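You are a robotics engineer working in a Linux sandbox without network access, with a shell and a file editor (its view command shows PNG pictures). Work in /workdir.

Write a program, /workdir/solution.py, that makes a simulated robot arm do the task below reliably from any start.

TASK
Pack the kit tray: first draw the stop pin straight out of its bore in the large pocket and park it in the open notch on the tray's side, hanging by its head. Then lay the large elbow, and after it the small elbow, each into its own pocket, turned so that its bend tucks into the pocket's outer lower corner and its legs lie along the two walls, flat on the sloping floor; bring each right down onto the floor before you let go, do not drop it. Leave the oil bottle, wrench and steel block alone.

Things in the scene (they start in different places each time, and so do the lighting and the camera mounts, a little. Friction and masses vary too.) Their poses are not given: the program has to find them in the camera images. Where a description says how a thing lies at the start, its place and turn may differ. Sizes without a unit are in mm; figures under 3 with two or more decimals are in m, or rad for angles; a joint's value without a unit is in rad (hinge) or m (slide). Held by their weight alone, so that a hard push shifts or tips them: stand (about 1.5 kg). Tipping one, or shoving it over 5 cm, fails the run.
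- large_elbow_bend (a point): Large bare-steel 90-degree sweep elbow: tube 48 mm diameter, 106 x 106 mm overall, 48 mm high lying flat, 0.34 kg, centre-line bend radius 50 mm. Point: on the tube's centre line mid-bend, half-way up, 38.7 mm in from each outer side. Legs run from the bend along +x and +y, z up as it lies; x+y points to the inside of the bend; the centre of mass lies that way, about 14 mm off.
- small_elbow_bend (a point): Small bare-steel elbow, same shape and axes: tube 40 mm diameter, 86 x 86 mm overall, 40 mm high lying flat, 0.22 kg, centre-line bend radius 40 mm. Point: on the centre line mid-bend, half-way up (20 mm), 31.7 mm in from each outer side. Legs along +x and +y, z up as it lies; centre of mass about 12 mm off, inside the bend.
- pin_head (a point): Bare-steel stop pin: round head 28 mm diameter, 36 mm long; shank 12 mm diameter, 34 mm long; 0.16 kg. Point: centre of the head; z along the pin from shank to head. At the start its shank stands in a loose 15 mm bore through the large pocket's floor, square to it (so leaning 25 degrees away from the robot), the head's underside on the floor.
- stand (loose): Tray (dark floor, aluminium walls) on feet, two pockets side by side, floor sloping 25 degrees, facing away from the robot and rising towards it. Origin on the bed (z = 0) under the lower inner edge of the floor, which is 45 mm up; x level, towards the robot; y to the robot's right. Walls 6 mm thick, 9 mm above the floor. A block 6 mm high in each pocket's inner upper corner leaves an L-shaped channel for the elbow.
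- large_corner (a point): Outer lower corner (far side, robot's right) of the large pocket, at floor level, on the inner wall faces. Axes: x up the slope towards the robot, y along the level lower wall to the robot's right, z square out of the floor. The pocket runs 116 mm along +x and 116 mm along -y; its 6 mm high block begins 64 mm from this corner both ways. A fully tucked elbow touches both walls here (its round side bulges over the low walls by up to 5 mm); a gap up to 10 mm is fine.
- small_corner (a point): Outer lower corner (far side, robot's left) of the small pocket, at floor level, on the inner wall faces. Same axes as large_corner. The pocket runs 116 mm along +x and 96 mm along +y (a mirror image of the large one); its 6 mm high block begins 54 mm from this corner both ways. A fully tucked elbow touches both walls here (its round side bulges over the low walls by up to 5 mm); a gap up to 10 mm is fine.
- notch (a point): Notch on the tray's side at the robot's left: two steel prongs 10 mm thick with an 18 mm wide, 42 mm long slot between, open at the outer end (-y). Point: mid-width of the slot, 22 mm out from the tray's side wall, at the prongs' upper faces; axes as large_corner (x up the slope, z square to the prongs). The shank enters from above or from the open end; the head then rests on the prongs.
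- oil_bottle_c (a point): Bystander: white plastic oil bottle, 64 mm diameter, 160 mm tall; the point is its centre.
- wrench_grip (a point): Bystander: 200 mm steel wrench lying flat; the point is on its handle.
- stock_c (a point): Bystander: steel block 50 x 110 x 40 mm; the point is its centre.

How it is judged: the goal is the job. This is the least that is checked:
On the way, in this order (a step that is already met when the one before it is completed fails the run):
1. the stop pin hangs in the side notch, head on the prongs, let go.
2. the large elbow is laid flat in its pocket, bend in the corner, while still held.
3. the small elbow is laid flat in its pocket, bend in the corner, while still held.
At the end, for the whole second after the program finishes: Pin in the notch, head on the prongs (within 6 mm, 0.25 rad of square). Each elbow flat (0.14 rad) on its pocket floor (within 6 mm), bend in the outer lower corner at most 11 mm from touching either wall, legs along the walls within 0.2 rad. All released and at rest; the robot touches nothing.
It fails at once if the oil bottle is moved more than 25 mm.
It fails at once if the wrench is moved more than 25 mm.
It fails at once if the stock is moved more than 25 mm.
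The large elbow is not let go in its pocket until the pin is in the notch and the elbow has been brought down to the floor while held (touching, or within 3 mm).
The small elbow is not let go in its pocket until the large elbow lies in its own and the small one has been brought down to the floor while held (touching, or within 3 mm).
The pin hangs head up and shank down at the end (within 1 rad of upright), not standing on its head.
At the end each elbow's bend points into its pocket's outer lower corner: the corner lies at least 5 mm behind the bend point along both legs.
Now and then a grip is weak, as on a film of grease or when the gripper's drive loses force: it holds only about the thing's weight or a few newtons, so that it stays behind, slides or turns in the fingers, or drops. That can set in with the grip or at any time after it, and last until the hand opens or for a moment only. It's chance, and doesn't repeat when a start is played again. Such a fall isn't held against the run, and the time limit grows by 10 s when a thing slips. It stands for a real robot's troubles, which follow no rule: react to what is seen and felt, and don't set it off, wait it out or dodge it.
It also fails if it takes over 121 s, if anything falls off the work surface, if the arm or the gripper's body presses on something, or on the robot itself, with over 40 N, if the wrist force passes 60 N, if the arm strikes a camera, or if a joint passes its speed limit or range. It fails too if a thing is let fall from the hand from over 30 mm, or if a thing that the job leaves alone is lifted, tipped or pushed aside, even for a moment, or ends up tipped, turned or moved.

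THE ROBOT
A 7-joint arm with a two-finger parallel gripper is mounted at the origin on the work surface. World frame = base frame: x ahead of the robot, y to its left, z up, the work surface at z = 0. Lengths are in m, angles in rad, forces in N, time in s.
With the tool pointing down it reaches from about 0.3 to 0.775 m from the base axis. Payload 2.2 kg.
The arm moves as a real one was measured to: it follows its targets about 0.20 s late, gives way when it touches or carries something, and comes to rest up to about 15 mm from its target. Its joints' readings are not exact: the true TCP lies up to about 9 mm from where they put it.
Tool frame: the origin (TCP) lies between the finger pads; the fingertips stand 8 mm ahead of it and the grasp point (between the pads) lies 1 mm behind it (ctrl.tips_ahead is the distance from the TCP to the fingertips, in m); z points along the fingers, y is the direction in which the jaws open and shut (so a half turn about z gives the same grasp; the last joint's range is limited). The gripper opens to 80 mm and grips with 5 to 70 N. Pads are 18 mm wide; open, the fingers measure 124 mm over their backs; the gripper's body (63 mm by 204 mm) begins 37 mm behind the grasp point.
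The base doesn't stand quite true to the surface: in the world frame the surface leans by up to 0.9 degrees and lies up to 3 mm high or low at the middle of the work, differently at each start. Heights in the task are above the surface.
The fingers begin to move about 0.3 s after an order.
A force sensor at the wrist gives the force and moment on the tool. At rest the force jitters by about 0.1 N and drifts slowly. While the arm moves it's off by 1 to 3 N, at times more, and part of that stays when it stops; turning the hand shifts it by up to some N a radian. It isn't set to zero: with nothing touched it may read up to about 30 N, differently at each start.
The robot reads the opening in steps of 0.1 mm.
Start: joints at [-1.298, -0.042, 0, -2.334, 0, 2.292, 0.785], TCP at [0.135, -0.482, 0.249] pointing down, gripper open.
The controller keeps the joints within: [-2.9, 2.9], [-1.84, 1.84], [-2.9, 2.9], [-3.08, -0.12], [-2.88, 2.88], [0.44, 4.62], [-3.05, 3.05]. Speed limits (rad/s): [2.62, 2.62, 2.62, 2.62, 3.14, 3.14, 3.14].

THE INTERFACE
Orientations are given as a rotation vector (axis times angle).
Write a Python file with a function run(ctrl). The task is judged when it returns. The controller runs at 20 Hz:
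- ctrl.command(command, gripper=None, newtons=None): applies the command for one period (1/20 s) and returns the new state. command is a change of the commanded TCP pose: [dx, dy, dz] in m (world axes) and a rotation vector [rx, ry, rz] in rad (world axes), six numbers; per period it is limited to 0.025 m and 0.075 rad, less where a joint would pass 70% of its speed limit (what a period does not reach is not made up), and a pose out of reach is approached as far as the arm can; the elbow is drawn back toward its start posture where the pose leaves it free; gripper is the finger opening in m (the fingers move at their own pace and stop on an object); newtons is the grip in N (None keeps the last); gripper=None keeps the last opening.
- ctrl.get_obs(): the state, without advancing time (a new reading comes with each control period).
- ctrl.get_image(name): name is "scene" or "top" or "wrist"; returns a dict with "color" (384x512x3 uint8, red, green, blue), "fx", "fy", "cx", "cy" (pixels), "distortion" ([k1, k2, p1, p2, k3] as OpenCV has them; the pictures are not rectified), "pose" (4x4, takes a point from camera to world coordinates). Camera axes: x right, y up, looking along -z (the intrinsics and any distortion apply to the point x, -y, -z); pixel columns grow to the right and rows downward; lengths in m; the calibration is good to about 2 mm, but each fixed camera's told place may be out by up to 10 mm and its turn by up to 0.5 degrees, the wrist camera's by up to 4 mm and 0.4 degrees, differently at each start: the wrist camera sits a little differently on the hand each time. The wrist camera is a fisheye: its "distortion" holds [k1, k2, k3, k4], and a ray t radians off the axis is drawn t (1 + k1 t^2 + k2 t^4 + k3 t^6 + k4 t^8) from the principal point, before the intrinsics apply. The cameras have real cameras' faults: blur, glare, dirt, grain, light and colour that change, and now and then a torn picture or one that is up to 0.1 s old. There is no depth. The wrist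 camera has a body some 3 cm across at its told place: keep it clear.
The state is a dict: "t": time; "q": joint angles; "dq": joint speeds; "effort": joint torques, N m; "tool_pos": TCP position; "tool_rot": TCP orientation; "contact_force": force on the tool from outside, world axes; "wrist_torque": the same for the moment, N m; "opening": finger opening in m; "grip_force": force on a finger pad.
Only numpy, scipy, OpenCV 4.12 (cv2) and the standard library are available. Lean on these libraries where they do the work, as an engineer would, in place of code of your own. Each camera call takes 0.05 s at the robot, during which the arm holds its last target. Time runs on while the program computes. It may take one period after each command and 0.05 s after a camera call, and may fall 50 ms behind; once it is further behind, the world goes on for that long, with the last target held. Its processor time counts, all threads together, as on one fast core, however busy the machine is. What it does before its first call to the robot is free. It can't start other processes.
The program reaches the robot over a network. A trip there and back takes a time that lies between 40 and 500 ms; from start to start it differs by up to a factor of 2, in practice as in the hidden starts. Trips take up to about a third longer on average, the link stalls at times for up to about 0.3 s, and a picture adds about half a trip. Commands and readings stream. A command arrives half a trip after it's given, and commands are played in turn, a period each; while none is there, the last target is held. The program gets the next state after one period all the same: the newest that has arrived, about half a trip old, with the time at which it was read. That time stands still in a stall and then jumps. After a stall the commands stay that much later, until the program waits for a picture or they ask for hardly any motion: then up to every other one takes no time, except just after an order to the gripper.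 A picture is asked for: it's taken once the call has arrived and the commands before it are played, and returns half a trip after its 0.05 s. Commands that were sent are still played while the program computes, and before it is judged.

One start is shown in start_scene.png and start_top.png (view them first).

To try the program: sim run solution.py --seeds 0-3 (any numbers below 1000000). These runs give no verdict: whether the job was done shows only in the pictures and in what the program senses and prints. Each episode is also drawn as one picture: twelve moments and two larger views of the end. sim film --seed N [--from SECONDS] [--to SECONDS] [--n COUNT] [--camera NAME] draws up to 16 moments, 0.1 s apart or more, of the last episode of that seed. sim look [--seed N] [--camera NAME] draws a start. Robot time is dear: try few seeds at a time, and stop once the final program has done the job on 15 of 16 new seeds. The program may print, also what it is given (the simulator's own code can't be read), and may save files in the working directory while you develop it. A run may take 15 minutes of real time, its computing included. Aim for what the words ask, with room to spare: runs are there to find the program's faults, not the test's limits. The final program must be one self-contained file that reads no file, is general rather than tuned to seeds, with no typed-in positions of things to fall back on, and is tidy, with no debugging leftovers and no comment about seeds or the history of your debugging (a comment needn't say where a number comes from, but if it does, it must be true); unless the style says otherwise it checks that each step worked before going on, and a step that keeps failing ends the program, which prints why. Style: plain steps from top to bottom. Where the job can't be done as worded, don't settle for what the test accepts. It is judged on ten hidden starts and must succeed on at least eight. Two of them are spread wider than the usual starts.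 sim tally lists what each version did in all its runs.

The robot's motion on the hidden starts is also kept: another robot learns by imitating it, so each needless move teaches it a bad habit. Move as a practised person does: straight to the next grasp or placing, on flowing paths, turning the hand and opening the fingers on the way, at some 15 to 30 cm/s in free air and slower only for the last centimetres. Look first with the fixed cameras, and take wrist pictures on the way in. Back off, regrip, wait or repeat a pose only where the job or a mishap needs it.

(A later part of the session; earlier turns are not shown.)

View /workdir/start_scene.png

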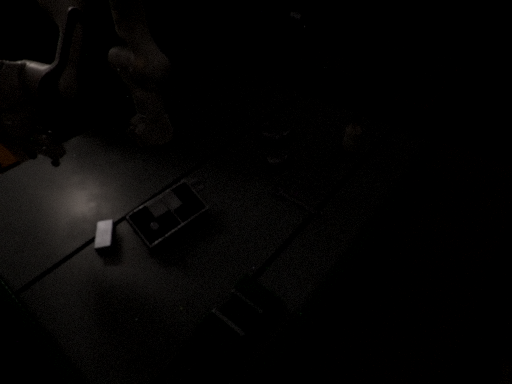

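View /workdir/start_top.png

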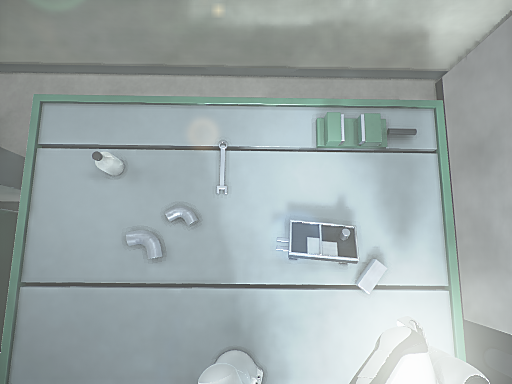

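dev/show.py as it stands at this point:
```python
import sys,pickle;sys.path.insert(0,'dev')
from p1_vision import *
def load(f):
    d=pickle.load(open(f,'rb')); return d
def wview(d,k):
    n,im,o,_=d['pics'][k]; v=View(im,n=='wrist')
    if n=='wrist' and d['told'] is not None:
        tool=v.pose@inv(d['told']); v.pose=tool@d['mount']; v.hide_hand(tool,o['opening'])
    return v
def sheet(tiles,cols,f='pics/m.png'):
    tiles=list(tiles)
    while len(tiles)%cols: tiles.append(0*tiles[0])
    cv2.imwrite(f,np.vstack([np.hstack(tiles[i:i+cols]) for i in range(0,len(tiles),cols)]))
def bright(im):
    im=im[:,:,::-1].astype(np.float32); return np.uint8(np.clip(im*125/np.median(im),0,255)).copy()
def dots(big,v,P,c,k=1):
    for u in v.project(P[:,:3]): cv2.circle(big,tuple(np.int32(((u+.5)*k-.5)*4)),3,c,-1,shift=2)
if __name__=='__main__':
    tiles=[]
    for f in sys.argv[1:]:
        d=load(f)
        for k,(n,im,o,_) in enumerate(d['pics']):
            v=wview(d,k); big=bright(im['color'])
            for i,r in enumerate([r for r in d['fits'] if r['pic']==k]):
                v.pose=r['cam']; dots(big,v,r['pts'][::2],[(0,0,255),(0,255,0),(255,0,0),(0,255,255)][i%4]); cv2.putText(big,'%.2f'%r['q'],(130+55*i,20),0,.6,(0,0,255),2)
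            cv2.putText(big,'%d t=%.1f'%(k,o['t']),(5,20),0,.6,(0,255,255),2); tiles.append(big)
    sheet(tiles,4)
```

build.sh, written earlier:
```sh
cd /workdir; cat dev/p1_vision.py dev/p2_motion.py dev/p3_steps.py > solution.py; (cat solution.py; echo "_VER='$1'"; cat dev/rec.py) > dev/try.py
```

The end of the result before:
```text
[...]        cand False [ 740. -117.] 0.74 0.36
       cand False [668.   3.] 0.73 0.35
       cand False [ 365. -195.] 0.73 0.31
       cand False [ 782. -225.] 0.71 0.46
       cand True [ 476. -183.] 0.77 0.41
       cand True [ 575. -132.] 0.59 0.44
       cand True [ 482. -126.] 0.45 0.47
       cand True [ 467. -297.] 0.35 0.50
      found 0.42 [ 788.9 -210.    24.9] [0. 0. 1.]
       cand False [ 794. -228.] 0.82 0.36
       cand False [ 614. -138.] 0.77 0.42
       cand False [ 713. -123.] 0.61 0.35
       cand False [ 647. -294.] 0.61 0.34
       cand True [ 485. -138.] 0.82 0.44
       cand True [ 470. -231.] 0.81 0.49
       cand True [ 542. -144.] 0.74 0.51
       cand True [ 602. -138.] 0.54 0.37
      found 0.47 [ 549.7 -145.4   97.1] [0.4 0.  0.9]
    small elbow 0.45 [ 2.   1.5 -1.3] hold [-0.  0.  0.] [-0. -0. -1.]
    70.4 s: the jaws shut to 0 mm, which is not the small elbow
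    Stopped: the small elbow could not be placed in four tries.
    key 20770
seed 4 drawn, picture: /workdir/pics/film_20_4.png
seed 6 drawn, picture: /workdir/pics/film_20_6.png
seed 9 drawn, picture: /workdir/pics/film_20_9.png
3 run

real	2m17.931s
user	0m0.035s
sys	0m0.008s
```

```bash
cd /workdir; cat > dev/lost.py <<'E'
import sys;sys.path.insert(0,'dev')
from show import *
tiles=[]
for f in sys.argv[1:]:
    d=load(f)
    for k,n in d['notes']:
        if 'lost' not in n: continue
        big=bright(d['pics'][k-1][1]['color']);cv2.putText(big,'%s %d %s'%(f[-9:-4],k-1,n['lost']),(5,20),0,.6,(0,255,255),2);tiles.append(big)
sheet(tiles,4)
E
python3 dev/lost.py data/rd_*.pkl; cat dev/p3_steps.py | head -120
```

View /workdir/pics/m.png

View /workdir/pics/film_20_6.png

```text


# ---------------------------------------------------------------- keeping track of where things are

SEEN = 0.4  # least score of an outline that is on the thing


class Scene:
    """The poses of the tray, the bottle and the three things to be moved, as last seen."""

    def __init__(self, arm):
        for _ in range(3):
            view = arm.picture("top")
            self.tray, tray_score = find_tray(view)
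            middle = apply(self.tray, TRAY_MIDDLE)
            self.bottle, bottle_score = find_bottle(view, near((0, 0), 0.95) & ~near(middle, 0.14))
            free = near((0, 0), 0.82) & ~near(middle, 0.12) & ~near(self.bottle[:2, 3], 0.05)
            self.poses, elbow_score = find_elbows(view, free)
            self.poses[PIN], self.surveyed_middle, self.matched = self.tray @ frame(BORE), middle, False
            print('survey %.2f %.2f %.2f' % (tray_score, bottle_score, elbow_score))  # DEV
            if tray_score > 0.85 and bottle_score > 0.35 and elbow_score > 0.85:
                return
        raise Failure("the top camera does not show the tray, the bottle and both elbows")

    def obstacles(self, leaving_out=None):
        return np.vstack([placed(TRAY_SOLID, self.tray), placed(BOTTLE_SOLID, self.bottle)]
                         + [placed(thing.solid, pose) for thing, pose in self.poses.items() if thing is not leaving_out])

    def on_tray(self, pose):
        x, y, z = apply(inv(self.tray), pose[:3, 3]) / MM
        return -10 < x < 126 and -270 < y < 10 and z > -10

    def pin_stands(self):
        return self.poses[PIN][:3, 2] @ self.tray[:3, 2] > 0.9

    def measure_tray(self, view):
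        """Refit the tray, and with it what lies on it, in a wrist picture."""
        if self.matched:
            freedoms = slides(*8 * MM * np.eye(3))
        else:
            freedoms = slides(30 * MM * X, 30 * MM * Y, 20 * MM * Z) + turns(TRAY_MIDDLE, 3 * DEG * Z)
        tray = fit(view, tray_outline, self.tray, freedoms)[0]
        tray, quality = polish(view, tray_outline, tray, slides(*6 * MM * np.eye(3)) + turns(TRAY_MIDDLE, *1.5 * DEG * np.eye(3)))
        print('  tray %.2f' % quality, (apply(inv(self.tray) @ tray, TRAY_MIDDLE) - TRAY_MIDDLE) / MM, turn_of(inv(self.tray) @ tray) / DEG)  # DEV
        if quality < 0.7:
            return False
        self.poses = {thing: tray @ inv(self.tray) @ pose if self.on_tray(pose) else pose for thing, pose in self.poses.items()}
        self.tray, self.matched = tray, True
        return True

    @property
    def survey_error(self):
        """How far the arm finds the tray from where the top camera put it."""
        return apply(self.tray, TRAY_MIDDLE) - self.surveyed_middle

    def correct_survey(self):
        self.bottle = shifted(self.bottle, self.survey_error)
        for elbow in (LARGE, SMALL):
            self.poses[elbow] = shifted(self.poses[elbow], self.survey_error)

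    def search(self, view, thing, place):
        """The best pose for a lost thing round this place, on the table or on the tray, and its score."""
        for other, pose in self.poses.items():
            if other is not thing:
                view.hide_solid(placed(other.solid, pose))
        middle, normal = apply(self.tray, TRAY_MIDDLE), self.tray[:3, 2]
        floor = frame(middle, unit(np.cross(Z, normal)) * np.arccos(normal[2])) @ frame(-middle * (1, 1, 0))
        found = []
        for plane, tilted in ((frame(self.survey_error[2] * Z), False), (floor, True)):
            cues = tube_cues(plane_map(view, plane @ frame(thing.radius * Z)))
            points = apply(plane, np.dstack([MAP_POINTS, np.full(MAP_SHAPE, thing.radius)]))
            x, y, _ = np.moveaxis(apply(inv(self.tray), points) - TRAY_MIDDLE, 2, 0)
            allowed = ((np.abs(x) < 64 * MM) & (np.abs(y) < 120 * MM)) == tilted
            allowed &= near(place, 0.3) & view.sees(view.project(points))
            for likeness, spot, yaw in FINDERS[thing].find(cues, allowed, 4):
                for turn in (0, np.pi) if thing is PIN else (0,):
                    pose, score = fit_lying(view, thing, plane @ frame((*spot, 0), (yaw + turn) * Z) @ thing.lying, tilted)
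                    found.append((score + 0.15 * (max(likeness, 0) - 1), pose))
                    print('   cand', tilted, spot / MM, '%.2f %.2f' % (likeness, score))  # DEV
        if thing is PIN:
            for hole, reach in ((BORE, 3 * MM), (NOTCH, 10 * MM)):
                pose, score = fit(view, PIN.head_outline, self.tray @ frame(hole), slides(4 * MM * X, reach * Y))
                found.append((score, pose))
                print('   hole %.2f' % score)  # DEV
        score, pose = max(found, key=lambda result: result[0])
        return pose, score


def look_at_tray(arm, scene, hold=None):
    """A wrist picture in which the tray has been measured."""
    for _ in range(3):
        view = arm.look()
        hand_only = view.hidden.copy()
        for thing, pose in scene.poses.items():
            if thing is arm.held:
                view.hide_solid(placed(thing.solid, view.tool @ inv(hold)))
            elif scene.matched and scene.on_tray(pose):
                view.hide_solid(placed(thing.solid, pose))
        if scene.measure_tray(view):
            view.hidden = hand_only
            return view
    raise Failure("the wrist camera does not show the tray")


def measure_hold(view, thing, hold):
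    """The tool's pose in the held thing's frame as the picture shows it, in case it has slid or turned."""
    (pose, score), (slipped, slipped_score) = (fit(view, thing.outline, view.tool @ inv(hold), freedoms)
                                               for freedoms in thing.play(hold))
    print('  held %.2f %.2f' % (score, slipped_score), *[np.r_[D[:3, 3] / MM, turn_of(D) / DEG] for D in (hold @ inv(view.tool) @ pose, hold @ inv(view.tool) @ slipped)])  # DEV
    if slipped_score > score + 0.1:
        pose, score = slipped, slipped_score
    return inv(pose) @ view.tool if score > 0.48 else hold


def find_again(arm, scene, thing, place):
    """After a mishap: rise over the place and look for the thing, from higher up if need be."""
    for height, turn in ((0.2, 0), (0.28, np.pi / 2), (0.28, np.pi / 2)):
        yaw = arm.goal[5] + turn * np.sign(np.arctan2(place[1], place[0]) + np.pi / 4 - arm.goal[5])
        lookout = frame(place * (1, 1, 0), yaw * Z) @ POINT_DOWN
        arm.jaws = 0.08
```

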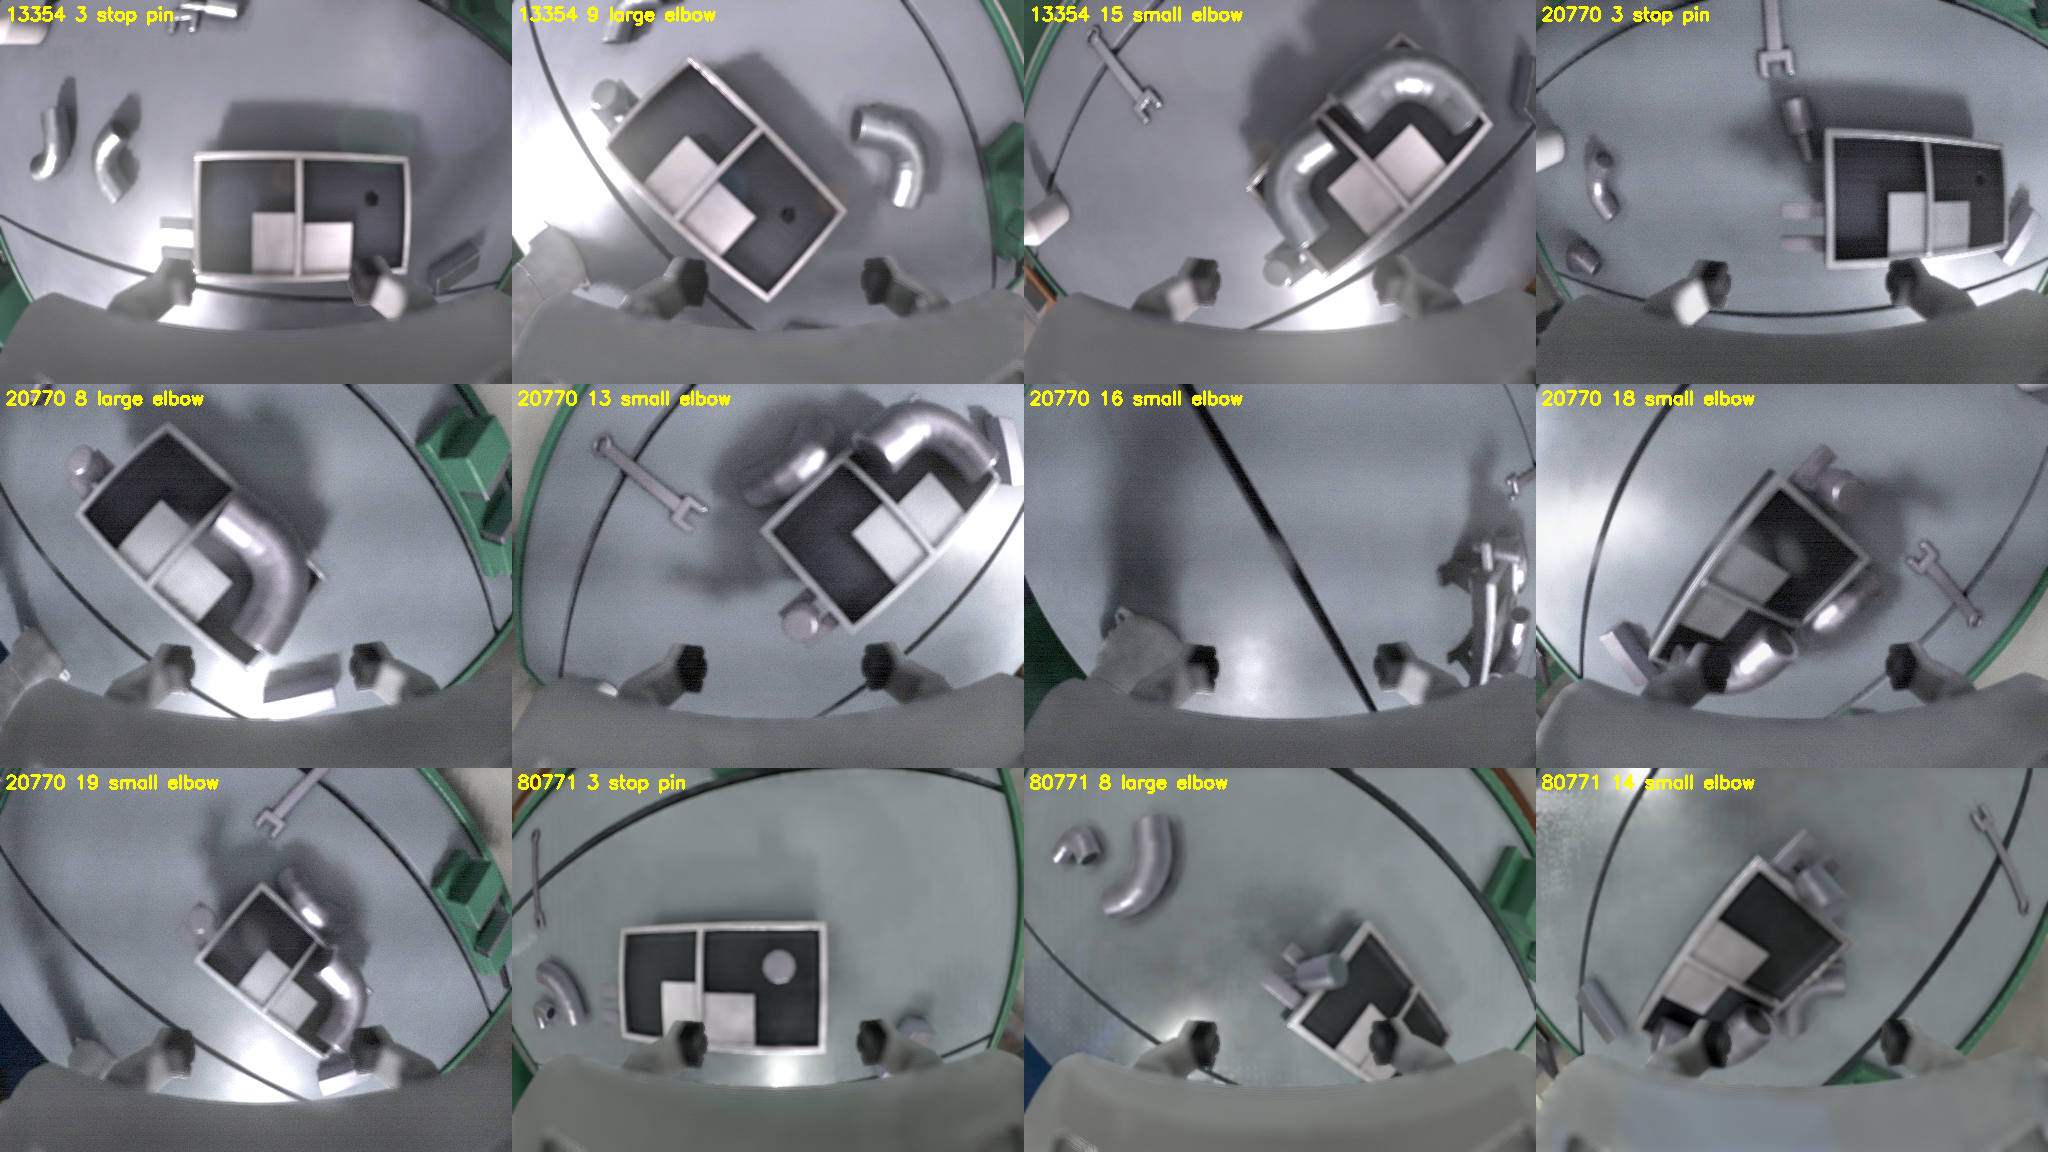

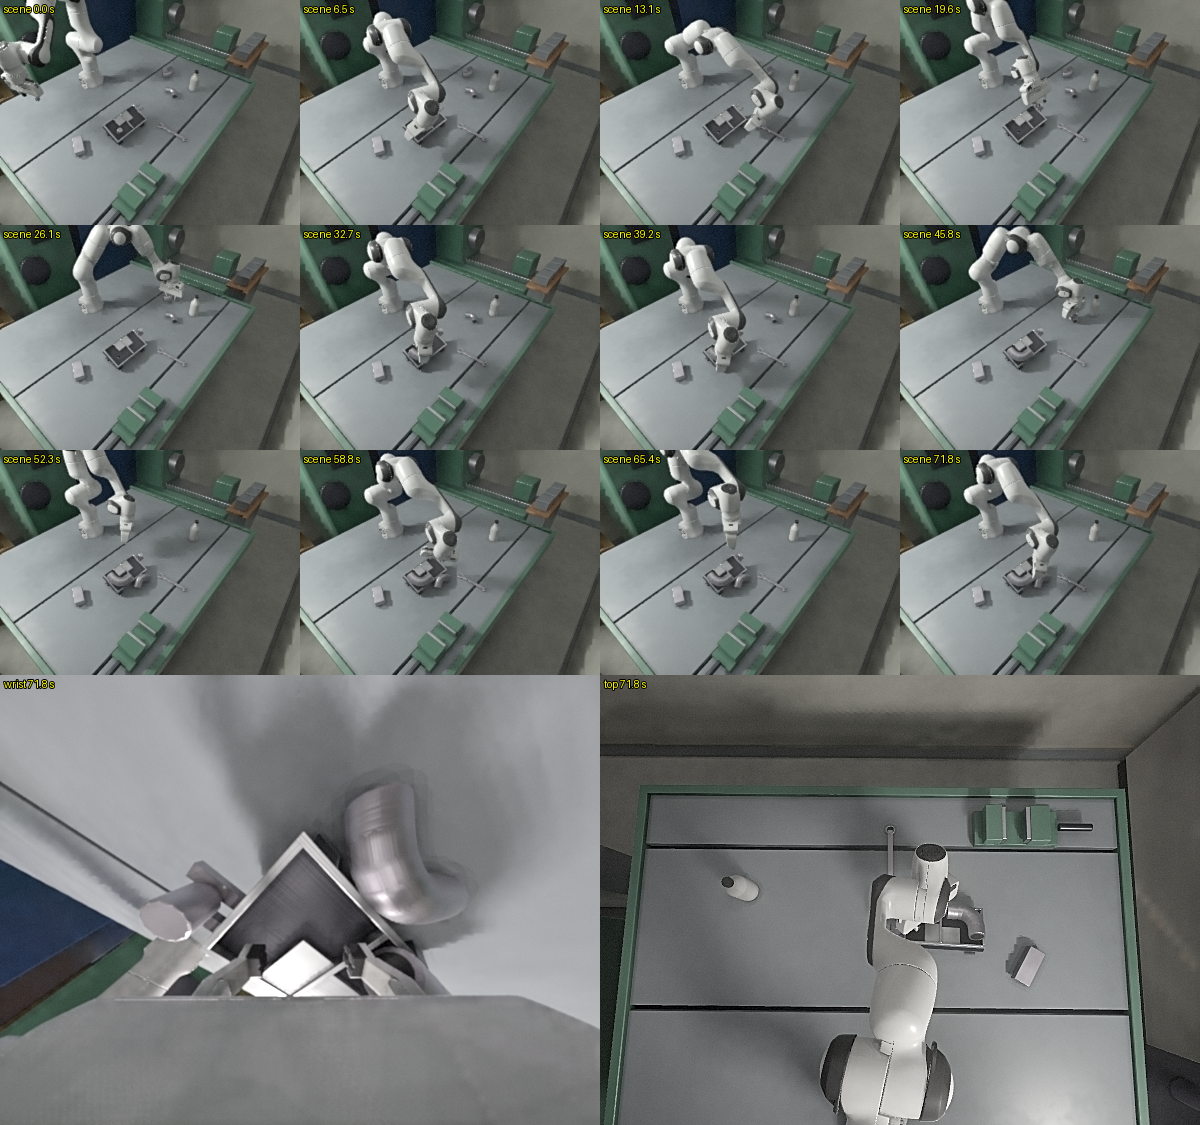

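```bash
cd /workdir && cat dev/build.sh && cat dev/p1_vision.py
```

```bash
cd /workdir && cat dev/p2_motion.py
```

```bash
cd /workdir && cat dev/p3_steps.py; cat dev/rec.py; cat dev/lost.py
```

```text
cd /workdir; cat dev/p1_vision.py dev/p2_motion.py dev/p3_steps.py > solution.py; (cat solution.py; echo "_VER='$1'; _DROP=${2:-None}"; cat dev/rec.py) > dev/try.py
"""Pack the kit tray: park the stop pin in the notch, then lay both elbows in their pockets.

The top camera finds everything roughly; the wrist camera, calibrated on the fingertips,
measures each thing again on the way in and checks it on the way out. The steps are at the
bottom of the file. Poses are 4x4 matrices; lengths are in m unless multiplied by MM.
"""
from collections import deque
from functools import cached_property
from itertools import product

import cv2
import numpy as np
from scipy import fft
from scipy.interpolate import BSpline
from scipy.ndimage import gaussian_filter1d, maximum_filter1d
from scipy.spatial.distance import cdist
from scipy.spatial.transform import Rotation
from scipy.stats import qmc

MM = 1e-3
DEG = np.pi / 180
X, Y, Z = np.eye(3)


class Failure(Exception):
    """The job cannot go on; the message says why."""


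class Mishap(Exception):
    """A step went wrong in a way that another try may put right; place is where to look for the thing."""

    def __init__(self, message, place):
        super().__init__(message)
        self.place = place


# ---------------------------------------------------------------- geometry

def unit(v):
    return v / np.linalg.norm(v, axis=-1, keepdims=True)


def wrap(angle):
    return (angle + np.pi) % (2 * np.pi) - np.pi


def frame(position=(0, 0, 0), turn=(0, 0, 0)):
    """Pose from a position and a rotation vector."""
    pose = np.eye(4)
    pose[:3, :3] = cv2.Rodrigues(np.array(turn, float))[0]
    pose[:3, 3] = position
    return pose


def apply(pose, points):
    return np.asarray(points) @ pose[:3, :3].T + pose[:3, 3]


def shifted(pose, offset):
    return frame(offset) @ pose


def turn_of(pose):
    return Rotation.from_matrix(pose[:3, :3]).as_rotvec()


inv = np.linalg.inv
POINT_DOWN = frame(turn=np.pi * X)


# ---------------------------------------------------------------- shapes
# An outline has one row per edge point: position, tangent, and a sign that is 1 where the
# left of the tangent is the brighter side, -1 where it is the darker, 0 where it may be either.

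def polyline(corners_mm, sign, step_mm):
    rows = []
    corners = np.array(corners_mm, float)
    for a, b in zip(corners[:-1], corners[1:]):
        count = max(2, int(np.linalg.norm(b - a) / step_mm))
        rows += [[*(a + (k + 0.5) / count * (b - a)) * MM, *unit(b - a), sign] for k in range(count)]
    return np.array(rows)


def level_line(corners_mm, z_mm, sign, step_mm):
    return polyline([(x, y, z_mm) for x, y in corners_mm], sign, step_mm)


def tube_sides(centres, tangents, radius, eye):
    """Outline of the two sides of a round tube as seen from the eye."""
    sight = eye - centres
    sight -= tangents * np.sum(sight * tangents, axis=1, keepdims=True)
    sine = np.minimum(radius / np.linalg.norm(sight, axis=1, keepdims=True), 1)
    towards, sideways = unit(sight) * sine, np.cross(tangents, unit(sight)) * np.sqrt(1 - sine ** 2)
    return np.vstack([np.c_[centres + radius * (towards + side * sideways), tangents, np.zeros(len(centres))]
                      for side in (1, -1)])


def tube_end(centre, outward, radius, eye, count=28):
    """Outline of the visible part of the rim at a tube's end."""
    a = unit(np.cross(outward, [0.3, 0.5, 0.8]))
    angles = np.linspace(0, 2 * np.pi, count, endpoint=False)[:, None]
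    spokes = np.cos(angles) * a + np.sin(angles) * np.cross(outward, a)
    rim = np.c_[centre + radius * spokes, np.cross(outward, spokes), np.zeros(count)]
    return rim if (eye - centre) @ outward > 0 else rim[spokes @ (eye - centre) > radius]


# The tray's frame is that of large_corner.
SLOPE = 25 * DEG
TRAY_MIDDLE = np.array([58, -109, 5]) * MM
BORE = np.array([38, -39.5, 0]) * MM
NOTCH = np.array([85, -246, 0]) * MM  # x and z as measured in wrist pictures
TRAY_OUTLINE = np.vstack([
    level_line([(64, -116), (0, -116), (0, 0), (116, 0), (116, -64)], 9, 1, 5),
    level_line([(116, -164), (116, -218), (0, -218), (0, -122), (54, -122)], 9, 1, 5),
    level_line([(116, -64), (64, -64), (64, -116)], 6, 1, 3),
    level_line([(54, -122), (54, -164), (116, -164)], 6, 1, 3),
    level_line([(-6, -224), (122, -224), (122, 6), (-6, 6), (-6, -224)], 9, 0, 9)])

# Solids are rows of spheres: centre and radius.
TRAY_SOLID = np.array([(x, y, -1, 10) for x in np.linspace(4, 112, 8) for y in np.linspace(-214, -4, 14)]
                      + [(x, y, -8, 9) for x in (68, 102) for y in (-232, -245, -258)]) * MM
BOTTLE_SOLID = np.array([(0, 0, z, 33) for z in (30, 50, 70, 90, 105)] + [(0, 0, 148, 19)]) * MM


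def placed(solid, pose):
    return np.c_[apply(pose, solid[:, :3]), solid[:, 3]]


class Pin:
    """The stop pin; its frame is at the middle of the head's underside, z towards the top."""
    name, weight, grip = "stop pin", 1.6, 35
    radius, head, shank = 14 * MM, 36 * MM, 34 * MM
    solid = np.array([(0, 0, z, 16) for z in (9, 18, 27)] + [(0, 0, z, 7) for z in (-8, -18, -28)]) * MM
    lying = frame(radius * Z, -np.pi / 2 * Y)  # on its side, x up

    def head_outline(self, eye):
        axis = np.linspace(2 * MM, self.head - 2 * MM, 12)[:, None] * Z
        return np.vstack([tube_sides(axis, np.tile(Z, (12, 1)), self.radius, eye),
                          tube_end(self.head * Z, Z, self.radius, eye, 48)])

    def outline(self, eye):
        axis = np.linspace(-self.shank, -2 * MM, 12)[:, None] * Z
        shank = np.vstack([tube_sides(axis, np.tile(Z, (12, 1)), 6 * MM, eye), tube_end(axis[0], -Z, 6 * MM, eye, 20)])
        if eye[2] > 0:  # the head hides the part of the shank behind it
            crossing = shank[:, :2] + (eye[:2] - shank[:, :2]) * shank[:, 2:3] / (shank[:, 2:3] - eye[2])
            shank = shank[np.linalg.norm(crossing, axis=1) > self.radius]
        return np.vstack([self.head_outline(eye), tube_end(0 * Z, -Z, self.radius, eye), shank])

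    def holds(self):
        """Tool poses in the pin's frame, each with a cost: along the pin, or leaning towards its x."""
        for lean, spin in product(np.r_[0:25:4, 45, 55, 65] * DEG, (0, np.pi)):
            point = (25 * Z if lean < 40 * DEG else 18 * Z + 4 * X) * MM
            yield 3 * lean + 0.5 * (spin == 0), frame(point, lean * Y) @ frame(turn=spin * Z) @ POINT_DOWN

    def seats(self):
        """Poses in the tray's frame, each with a cost; any turn about its own axis will do."""
        return [(abs(spin), frame(NOTCH, spin * Z)) for spin in np.arange(-3, 4) * 30 * DEG]

    def tube_distances(self, points):
        """For points on the plane it lies on: how far past its ends and sides, and the direction across it."""
        height = -points[..., 0]
        radius = np.where(height > 0, self.radius, 6 * MM)
        return np.maximum(height - self.head, -self.shank - height), np.abs(points[..., 1]) - radius, np.pi / 2

    def play(self, hold):
        """Freedoms of its pose in the fingers: after a firm grip, and after a slip."""
        firm = slides(4 * MM * X, 5 * MM * Z, MM * Y)
        return firm, slides(5 * MM * X, 12 * MM * Z, MM * Y) + turns(hold[:3, 3], 30 * DEG * Y)


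class Elbow:
    """A sweep elbow; its frame is that of its bend point."""
    grip = 50

    def __init__(self, name, weight, diameter, bend, overall, corner, legs_turn):
        self.name, self.weight, self.radius, self.bend = name, weight, diameter / 2 * MM, bend * MM
        self.lying = frame(self.radius * Z)
        self.half_length = np.pi / 4 * self.bend + (overall - bend) * MM - self.radius
        self.centre = (X + Y) * self.bend / np.sqrt(2)
        self.corner = frame(np.array(corner) * MM, legs_turn * Z)
        wall_contact = np.sqrt(self.radius ** 2 - (self.radius - 9 * MM) ** 2)
        self.tucked = wall_contact + self.bend - self.centre[0]  # bend point to either wall, touching
        inner = self.half_length - 0.7 * self.radius
        self.solid = np.c_[self.centre_line(np.linspace(-inner, inner, 11))[0], np.full(11, self.radius)]

    def centre_line(self, lengths):
        """Points, tangents and outward directions at distances along the tube from the bend point."""
        arc = np.clip(lengths / self.bend, -np.pi / 4, np.pi / 4)
        outward = np.c_[np.cos(arc + 1.25 * np.pi), np.sin(arc + 1.25 * np.pi), 0 * arc]
        along = np.cross(Z, outward)
        return self.centre + self.bend * outward + (lengths - arc * self.bend)[:, None] * along, along, outward

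    def outline(self, eye):
        points, along, _ = self.centre_line(np.linspace(-self.half_length, self.half_length, 44))
        return np.vstack([tube_sides(points, along, self.radius, eye),
                          tube_end(points[0], -along[0], self.radius, eye, 48),
                          tube_end(points[-1], along[-1], self.radius, eye, 48)])

    def holds(self):
        """Tool poses in the elbow's frame, each with a cost: mid-bend and square on is simplest."""
        lengths = np.linspace(-1, 1, 9) * (self.half_length - 16 * MM)
        for length, point, along in zip(lengths, *self.centre_line(lengths)[:2]):
            for flip, pitch, roll in product((0, np.pi), np.r_[-20:21:10] * DEG, np.r_[-15, 0, 15] * DEG):
                square = frame(point, (np.arctan2(along[1], along[0]) + flip) * Z) @ POINT_DOWN
                yield (50 * abs(length) + 3 * abs(pitch) + 8 * abs(roll),
                       square @ frame(turn=roll * X) @ frame(turn=pitch * Y))

    def seats(self):
        """Its pose in the tray's frame, lying in its corner just clear of both walls."""
        return [(0, self.corner @ frame((self.tucked + WALL_GAP) * (X + Y)) @ self.lying)]

    def tube_distances(self, points):
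        """For points on the plane it lies on: how far past its ends and sides, and the direction across it."""
        spoke = points - self.centre[:2]
        distance = np.linalg.norm(spoke, axis=-1)
        angle = wrap(np.arctan2(spoke[..., 1], spoke[..., 0]) - 1.25 * np.pi)
        arc = np.clip(angle, -np.pi / 4, np.pi / 4)
        return (np.abs(arc * self.bend + distance * np.sin(angle - arc)) - self.half_length,
                np.abs(distance * np.cos(angle - arc) - self.bend) - self.radius, arc + 1.25 * np.pi)

    def play(self, hold):
        """Freedoms of its pose in the fingers: after a firm grip, and after a slip."""
        along, jaws = hold[:3, 0], hold[:3, 1]
        firm = slides(4 * MM * Z, MM * jaws) + turns(self.centre, 5 * DEG * Z)
        return firm, (slides(8 * MM * Z, 2 * MM * jaws) + turns(self.centre, 15 * DEG * Z)
                      + turns(hold[:3, 3], 25 * DEG * jaws, 25 * DEG * along))


WALL_GAP = 3 * MM
PIN = Pin()
LARGE = Elbow("large elbow", 3.3, 48, 50, 106, (0, 0, 0), -np.pi / 2)
SMALL = Elbow("small elbow", 2.2, 40, 40, 86, (0, -218, 0), 0)


def tray_outline(eye):
    return TRAY_OUTLINE


def bottle_outline(eye):
    axis = np.linspace(5, 110, 14)[:, None] * MM * Z
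    cap = tube_end(154 * MM * Z, Z, 16 * MM, eye)
    cap[:, 6] = -1
    return np.vstack([tube_sides(axis, np.tile(Z, (14, 1)), 32 * MM, eye), tube_end(0 * Z, -Z, 32 * MM, eye, 40), cap])


def pad_outline(opening):
    """Outline of the two dark finger pads in the tool frame, as the wrist camera sees them."""
    pad = np.array([(7.7, 6, 6.3), (7.7, -0.4, 6.3), (-9, -0.4, 6.3), (-9, -0.4, -10.7), (-9, 6, -10.7)])
    return np.vstack([polyline((pad + Y * opening / 2 / MM) * (1, side, 1), -side, 0.8) for side in (1, -1)])


def hand_boxes(opening):
    """Fingertips, fingers, body and camera as boxes in the tool frame: lower and upper corners."""
    gap = opening / 2 / MM
    fingers = [((-9, gap, -10), (9, gap + 13, 8)), ((-12, gap + 3, -40), (12, gap + 24, -10))]
    mirrored = [((low[0], -high[1], low[2]), (high[0], -low[1], high[2])) for low, high in fingers]
    body = [((-32, -102, -130), (32, 102, -38)), ((30, -22, -115), (95, 22, -66))]
    return np.array(fingers + mirrored + body) * MM


# ---------------------------------------------------------------- pictures

DIRECTIONS = 12


def sample(image, pixels):
    """Interpolated image values at an (a, b, 2) array of pixel positions."""
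    return cv2.remap(image, np.float32(pixels), None, cv2.INTER_LINEAR, borderMode=cv2.BORDER_REPLICATE)


class View:
    """A picture with its camera model (OpenCV axes) and a mask of the pixels to ignore."""

    def __init__(self, shot, fisheye):
        self.channels = cv2.transform(np.float32(shot["color"]), np.array([[1 / 3, 1 / 3, 1 / 3], [1.7, -1.7, 0]]))
        self.grey = np.ascontiguousarray(self.channels[..., 0])  # the other channel is red against green
        self.hidden = np.zeros(self.grey.shape, np.uint8)
        self.pose = np.array(shot["pose"]) @ POINT_DOWN
        self.matrix = np.array([[shot["fx"], 0, shot["cx"]], [0, shot["fy"], shot["cy"]], [0, 0, 1]])
        self.distortion = np.array(shot["distortion"], float)
        self.fisheye, self.tool = fisheye, None

    def project(self, points):
        local = apply(inv(self.pose), points).reshape(1, -1, 3)
        local[..., 2] = np.maximum(local[..., 2], MM)
        if self.fisheye:
            pixels = cv2.fisheye.distortPoints(local[..., :2] / local[..., 2:], self.matrix, self.distortion)
        else:
            pixels = cv2.projectPoints(local, np.zeros(3), np.zeros(3), self.matrix, self.distortion)[0]
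        return pixels.reshape(np.shape(points)[:-1] + (2,))

    @cached_property
    def edges(self):
        """For each direction, how clear a sharp step each pixel is on (-1 to 1); smooth shading gives 0."""
        fine, wide = (cv2.GaussianBlur(self.channels, (0, 0), blur) for blur in (1.1, 3.4))
        both = cv2.merge([fine, fine - wide])
        dx, dy = (cv2.Sobel(both, -1, *order, scale=1 / 8) for order in ((1, 0), (0, 1)))
        steps = []
        for angle in np.arange(DIRECTIONS) * np.pi / DIRECTIONS:
            c, s = np.cos(angle), np.sin(angle)
            along = cv2.line(np.zeros((9, 9), np.float32), *np.int32(4.5 + 4 * np.array([(-s, c), (s, -c)])), 1)
            grey, tint, sharp_grey, sharp_tint = cv2.split(cv2.filter2D(cv2.addWeighted(dx, c, dy, s, 0), -1, along / along.sum()))
            grey_step = np.clip(sharp_grey, np.minimum(grey, 0), np.maximum(grey, 0))
            tint_step = np.clip(sharp_tint, np.minimum(tint, 0), np.maximum(tint, 0))
            steps.append(np.copysign(cv2.magnitude(grey_step, tint_step), grey))
        steps = np.array(steps)
        strongest = np.abs(steps).max(axis=0)
        faint = 0.3 + np.median(strongest[::4, ::4]) + 0.3 * np.sqrt(cv2.GaussianBlur(strongest ** 2, (0, 0), 5))
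        return steps / (np.abs(steps) + faint)

    def sees(self, pixels):
        inside = np.all((pixels > 4) & (pixels < np.array(self.grey.shape[::-1]) - 4), axis=-1)
        return inside & (sample(self.hidden, pixels.reshape(len(pixels), -1, 2)).reshape(inside.shape) == 0)

    def hide_hand(self, tool, opening):
        self.tool = tool
        boxes = hand_boxes(opening)
        for low, high in boxes[:4]:
            corners = np.array(list(product(*zip(low, high))))
            cv2.fillConvexPoly(self.hidden, cv2.convexHull(np.int32(self.project(apply(tool, corners)))), 1)
        body_edge = np.linspace((17, -102, -37), (17, 102, -37), 15) * MM
        pixels = self.project(apply(tool, body_edge))
        pixels = pixels[pixels[:, 0].argsort()]
        rows, columns = self.grey.shape
        cv2.fillPoly(self.hidden, [np.int32(np.vstack([pixels, (columns, rows), (0, rows)]))], 1)

    def hide_solid(self, solid):
        ranges = np.linalg.norm(solid[:, :3] - self.pose[:3, 3], axis=1)
        for pixel, size in zip(self.project(solid[:, :3]), 1.3 * self.matrix[0, 0] * solid[:, 3] / ranges):
            cv2.circle(self.hidden, np.int32(pixel), int(size), 1, -1)


# ---------------------------------------------------------------- fitting an outline to a picture

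TRIALS = np.vstack([np.zeros(6), qmc.Sobol(6, rng=0).random(4096) * 2 - 1])


def slides(*vectors):
    return [np.r_[vector, 0, 0, 0] for vector in vectors]


def turns(about, *vectors):
    return [np.r_[np.cross(about, vector), vector] for vector in vectors]


def moved(pose, freedoms, amounts):
    motion = amounts @ np.array(freedoms)
    return pose @ frame(motion[:3], motion[3:])


def linearise(view, outline, pose, freedoms):
    """An outline's visible pixels, their normals and signs, and how each freedom moves the pixels."""
    edges = outline(apply(inv(pose), view.pose[:3, 3]))
    points = edges[:, :3]
    nudged = [apply(moved(pose, freedoms, step), points) for step in 0.02 * np.eye(len(freedoms))]
    pixels = view.project([apply(pose, points), apply(pose, points + MM * edges[:, 3:6])] + nudged)
    seen = view.sees(pixels[0])
    pixels = pixels[:, seen]
    normals = (pixels[1] - pixels[0] + 1e-9)[:, ::-1] * (1, -1)  # shorter where the edge is foreshortened
    return pixels[0], normals, edges[seen, 6], (pixels[2:] - pixels[0]) / 0.02


def fit(view, outline, guess, freedoms):
    """Search for the pose that puts an outline on the picture's edges; returns it and a score below 1.

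    outline(eye) gives the edge points in the thing's frame. Each freedom is the largest slide or
    turn expected from the guess, in that frame. The best trials are kept and varied ever less.
    """
    count, (rows, columns) = len(freedoms), view.grey.shape
    centre = np.zeros(count)
    kept = centre[None]
    for stage, (spread, tries, keep) in enumerate([(1, 4096, 32), (0.25, 64, 16), (0.15, 96, 8), (0.1, 96, 2),
                                                   (0.06, 128, 1), (0.04, 256, 1)]):
        if stage in (0, 4):
            centre = kept[0]
            pixels, normals, signs, rates = linearise(view, outline, moved(guess, freedoms, centre), freedoms)
            if len(pixels) < 20:
                return guess, 0.0
            direction = np.int32(np.round(np.arctan2(normals[:, 1], normals[:, 0]) / np.pi * DIRECTIONS)) % (2 * DIRECTIONS)
            signs = np.float32(np.where(direction < DIRECTIONS, signs, -signs))
            lengths = np.linalg.norm(normals, axis=1)
            weights = np.float32(mean_over(np.minimum(lengths, np.median(lengths))))
        trials = (kept[:, None] + spread * TRIALS[:tries, :count]).reshape(-1, count)
        at = np.int32(np.tensordot(np.float32(trials - centre), np.float32(rates), 1) + np.float32(pixels + 0.5))
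        found = view.edges[direction % DIRECTIONS, at[..., 1].clip(0, rows - 1), at[..., 0].clip(0, columns - 1)]
        scores = np.where(signs == 0, np.abs(found), signs * found) @ weights
        order = np.argsort(0.03 * np.sum(trials ** 2, axis=1) - scores)
        kept = trials[order[:keep]]
    return moved(guess, freedoms, kept[0]), float(scores[order[0]])


def polish(view, outline, pose, freedoms):
    """Refine a high-contrast outline by least squares; returns the pose and the share of it on an edge."""
    smooth = cv2.GaussianBlur(view.grey, (0, 0), 1.0)
    offsets, count = np.arange(-24, 25) / 2, len(freedoms)
    amounts, bloom = np.zeros(count), 0.0  # bloom: bright areas look a little larger than they are
    for window in (3.0, 2.5, 2.0, 1.5, 1.5):
        pixels, normals, signs, rates = linearise(view, outline, moved(pose, freedoms, amounts), freedoms)
        if len(pixels) < 20:
            return pose, 0.0
        normals, signs = unit(normals), signs[:, None]
        line = pixels[:, None] + offsets[:, None] * normals[:, None]
        grey = sum(sample(smooth, line + k * normals[:, None, ::-1] * (1, -1)) for k in (-2, 0, 2)) / 3
        slope = 2 * gaussian_filter1d(grey, 1.0, order=1)
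        strength = np.where(signs == 0, np.abs(slope), signs * slope) / np.sqrt(gaussian_filter1d(slope ** 2, 8) + 0.4)
        merit = (np.clip(strength, 0, 1.5) * (strength == maximum_filter1d(strength, 3))
                 * np.exp(-0.5 * ((offsets - bloom * signs) / window) ** 2))
        weights, misses = np.sqrt(merit.max(axis=1)), offsets[merit.argmax(axis=1)]
        design = np.vstack([np.c_[np.sum(rates * normals, axis=2).T, signs] * weights[:, None], 2.5 * np.eye(count + 1)])
        solution = np.linalg.lstsq(design, np.r_[misses * weights, -2.5 * amounts, 0], rcond=None)[0]
        amounts, bloom = amounts + solution[:count], solution[count]
    return moved(pose, freedoms, amounts), float(np.minimum(merit.max(axis=1), 1).mean())


# ---------------------------------------------------------------- searching a map of the table

CELL = 3 * MM
MAP_ORIGIN = np.array([0.2, -0.6])
MAP_SHAPE = (240, 400)
MAP_POINTS = MAP_ORIGIN + CELL * np.indices(MAP_SHAPE).transpose(1, 2, 0)


def plane_map(view, plane):
    """The picture redrawn on the z = 0 plane of this pose: rows along x, columns along y."""
    coarse = cv2.resize(MAP_POINTS, None, fx=0.25, fy=0.25, interpolation=cv2.INTER_AREA)
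    pixels = view.project(apply(plane, np.dstack([coarse, np.zeros(coarse.shape[:2])])))
    return cv2.remap(view.grey, cv2.resize(np.float32(pixels), MAP_SHAPE[::-1]), None, cv2.INTER_CUBIC,
                     borderMode=cv2.BORDER_REPLICATE)


def table_map(view, height):
    return plane_map(view, frame(height * Z))


def contrast(grey, fine, wide, faint):
    """Brightness against the surroundings, scaled by the local contrast."""
    band = cv2.GaussianBlur(grey, (0, 0), fine) - cv2.GaussianBlur(grey, (0, 0), wide)
    return band / np.sqrt(cv2.GaussianBlur(band ** 2, (0, 0), wide + 1) + faint ** 2)


def tube_cues(grey):
    """Edge direction (as a doubled angle), edge strength and contrast."""
    smooth = cv2.GaussianBlur(grey, (0, 0), 0.7)
    gx, gy = cv2.Sobel(smooth, -1, 0, 1, scale=1 / 8), cv2.Sobel(smooth, -1, 1, 0, scale=1 / 8)
    power = gx ** 2 + gy ** 2
    scale = power + 3 * np.median(power[::4, ::4]) + 6
    return np.array([(gx ** 2 - gy ** 2) / scale, 2 * gx * gy / scale, power / scale, contrast(grey, 1, 6, 5)])


class Finder:
    """Correlates a map's cues with a thing's template at each of a set of headings."""

    def __init__(self, template, headings, size):
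        self.headings, self.size = headings, size
        grid = CELL * (np.indices((2 * size + 1,) * 2).transpose(1, 2, 0) - size)
        self.spectra = np.array([fft.rfft2(np.float32(template(grid @ frame(turn=yaw * Z)[:2, :2], yaw)), MAP_SHAPE).conj()
                                 for yaw in headings])

    def find(self, cues, allowed=True, count=1):
        """The best separate matches, each as score, place and heading."""
        scores = fft.irfft2(np.einsum("acij,cij->aij", self.spectra, fft.rfft2(cues)), MAP_SHAPE)
        best = np.full(MAP_SHAPE, -np.inf)
        best[self.size:-self.size, self.size:-self.size] = scores.max(axis=0)[:-2 * self.size, :-2 * self.size]
        return [(best[i, j], MAP_POINTS[i, j], self.headings[scores[:, i - self.size, j - self.size].argmax()])
                for i, j in peaks(best, allowed, count)]


def peaks(score, allowed, count):
    """Map cells of the highest separate scores."""
    score, cells = np.where(allowed, score, -np.inf), []
    for _ in range(count):
        cells.append(np.unravel_index(score.argmax(), MAP_SHAPE))
        score[near(MAP_POINTS[cells[-1]], 55 * MM)] = -np.inf
    return cells


def near(place, distance):
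    return (MAP_POINTS[..., 0] - place[0]) ** 2 + (MAP_POINTS[..., 1] - place[1]) ** 2 < distance ** 2


def between(values, low, high):
    """1 between the limits (mm), fading out over one map cell."""
    return np.clip((values - low * MM) / CELL + 0.5, 0, 1) * np.clip((high * MM - values) / CELL + 0.5, 0, 1)


def mean_over(region):
    return region / region.sum()


def tube_template(thing):
    """A tube's edges and shading run along it and stop at its ends; its crest is brighter than its rims."""
    def template(points, yaw):
        past_end, past_side, across = thing.tube_distances(points)

        def region(ends, sides):
            return mean_over(between(past_end, *ends) * between(past_side, *sides))

        crest, beyond = region((-99, -4), (-99, -0.4 * thing.radius / MM)), region((4, 16), (-99, -2))
        lengthwise = 0.6 * crest + region((-99, -2), (-3, 3)) - 0.6 * region((-3, 3), (-99, -2)) - 0.3 * beyond
        bright = 0.2 * crest - 0.3 * region((-99, 0), (-2, 7)) + 0.15 * (region((-12, -3), (-99, -7)) - beyond)
        surroundings = mean_over(between(np.maximum(past_end, past_side), 12, 24))
        doubled = 2 * (across + yaw)
        return [lengthwise * np.cos(doubled), lengthwise * np.sin(doubled), -0.6 * surroundings, bright]
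    return template


def tray_template(points, yaw):
    """Dark L-shaped channels between bright walls and blocks."""
    x, y = TRAY_MIDDLE[0] - points[..., 0] / 0.87, TRAY_MIDDLE[1] - points[..., 1]  # foreshortened by the slope
    blocks = between(x, 64, 116) * between(y, -116, -64) + between(x, 54, 116) * between(y, -164, -122)
    dark = between(x, 2, 114) * (between(y, -114, -2) + between(y, -216, -124)) * (1 - blocks)
    return [mean_over(between(x, -6, 122) * between(y, -224, 6) * (1 - dark)) - mean_over(dark)]


TRAY_FINDER = Finder(tray_template, np.arange(-48, 49, 4) * DEG, 46)
FINDERS = {thing: Finder(tube_template(thing), np.arange(0, 360, 10) * DEG, 32) for thing in (PIN, LARGE, SMALL)}


def find_tray(view):
    score, place, yaw = TRAY_FINDER.find([contrast(table_map(view, 74 * MM), 0.5, 8, 10)])[0]
    tray = frame(turn=(np.pi + yaw) * Z) @ frame(turn=-SLOPE * Y)
    tray[:3, 3] = *(place - apply(tray, TRAY_MIDDLE)[:2]), 45 * MM
    level = tray[:3, :3]  # its rows are the world's axes in the tray's frame
    freedoms = slides(*8 * MM * level[:2]) + turns(TRAY_MIDDLE, 4 * DEG * level[2])
    return fit(view, tray_outline, tray, freedoms)[0], score


def find_bottle(view, allowed):
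    """The bottle shows as a small dark cap on a bright body; each is looked for at its own height."""
    def spot(height, size, surroundings):
        grey = np.log(np.maximum(table_map(view, height), 0) + 20)
        grey = cv2.morphologyEx(cv2.GaussianBlur(grey, (0, 0), 1), cv2.MORPH_CLOSE, np.ones((5, 5)))  # hides slots
        return cv2.GaussianBlur(grey, (0, 0), size / CELL) - cv2.GaussianBlur(grey, (0, 0), surroundings / CELL)

    score = np.maximum(-spot(155 * MM, 6 * MM, 15 * MM), 0) * np.maximum(spot(95 * MM, 12 * MM, 40 * MM) + 0.05, 0)
    fits = [fit(view, bottle_outline, frame((*MAP_POINTS[cell], 0)), slides(12 * MM * X, 12 * MM * Y))
            for cell in peaks(score, allowed, 3)]
    return max(fits, key=lambda result: result[1])


def find_elbows(view, allowed):
    """Poses of both elbows on the table, and the weaker of their scores."""
    cues = tube_cues(table_map(view, 22 * MM))
    pairs = product(FINDERS[LARGE].find(cues, allowed, 4), FINDERS[SMALL].find(cues, allowed, 4))
    best = max(((a, b) for a, b in pairs if np.linalg.norm(a[1] - b[1]) > 50 * MM), key=lambda pair: pair[0][0] + pair[1][0])
    poses = {elbow: frame((*place, 0), yaw * Z) @ elbow.lying for elbow, (_, place, yaw) in zip((LARGE, SMALL), best)}
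    return poses, min(best[0][0], best[1][0])


def fit_lying(view, thing, guess, tilted):
    """Fit a thing that lies on the table or, if tilted, anyhow on the tray."""
    x, y, z = thing.lying[:3, :3]
    freedoms = slides(15 * MM * x, 15 * MM * y, (9 if tilted else 6) * MM * z) + turns(0 * Z, 15 * DEG * z)
    if tilted:
        freedoms += turns(0 * Z, 15 * DEG * y) + (turns(0 * Z, 15 * DEG * x) if thing is not PIN else [])
    return fit(view, thing.outline, guess, freedoms)
```

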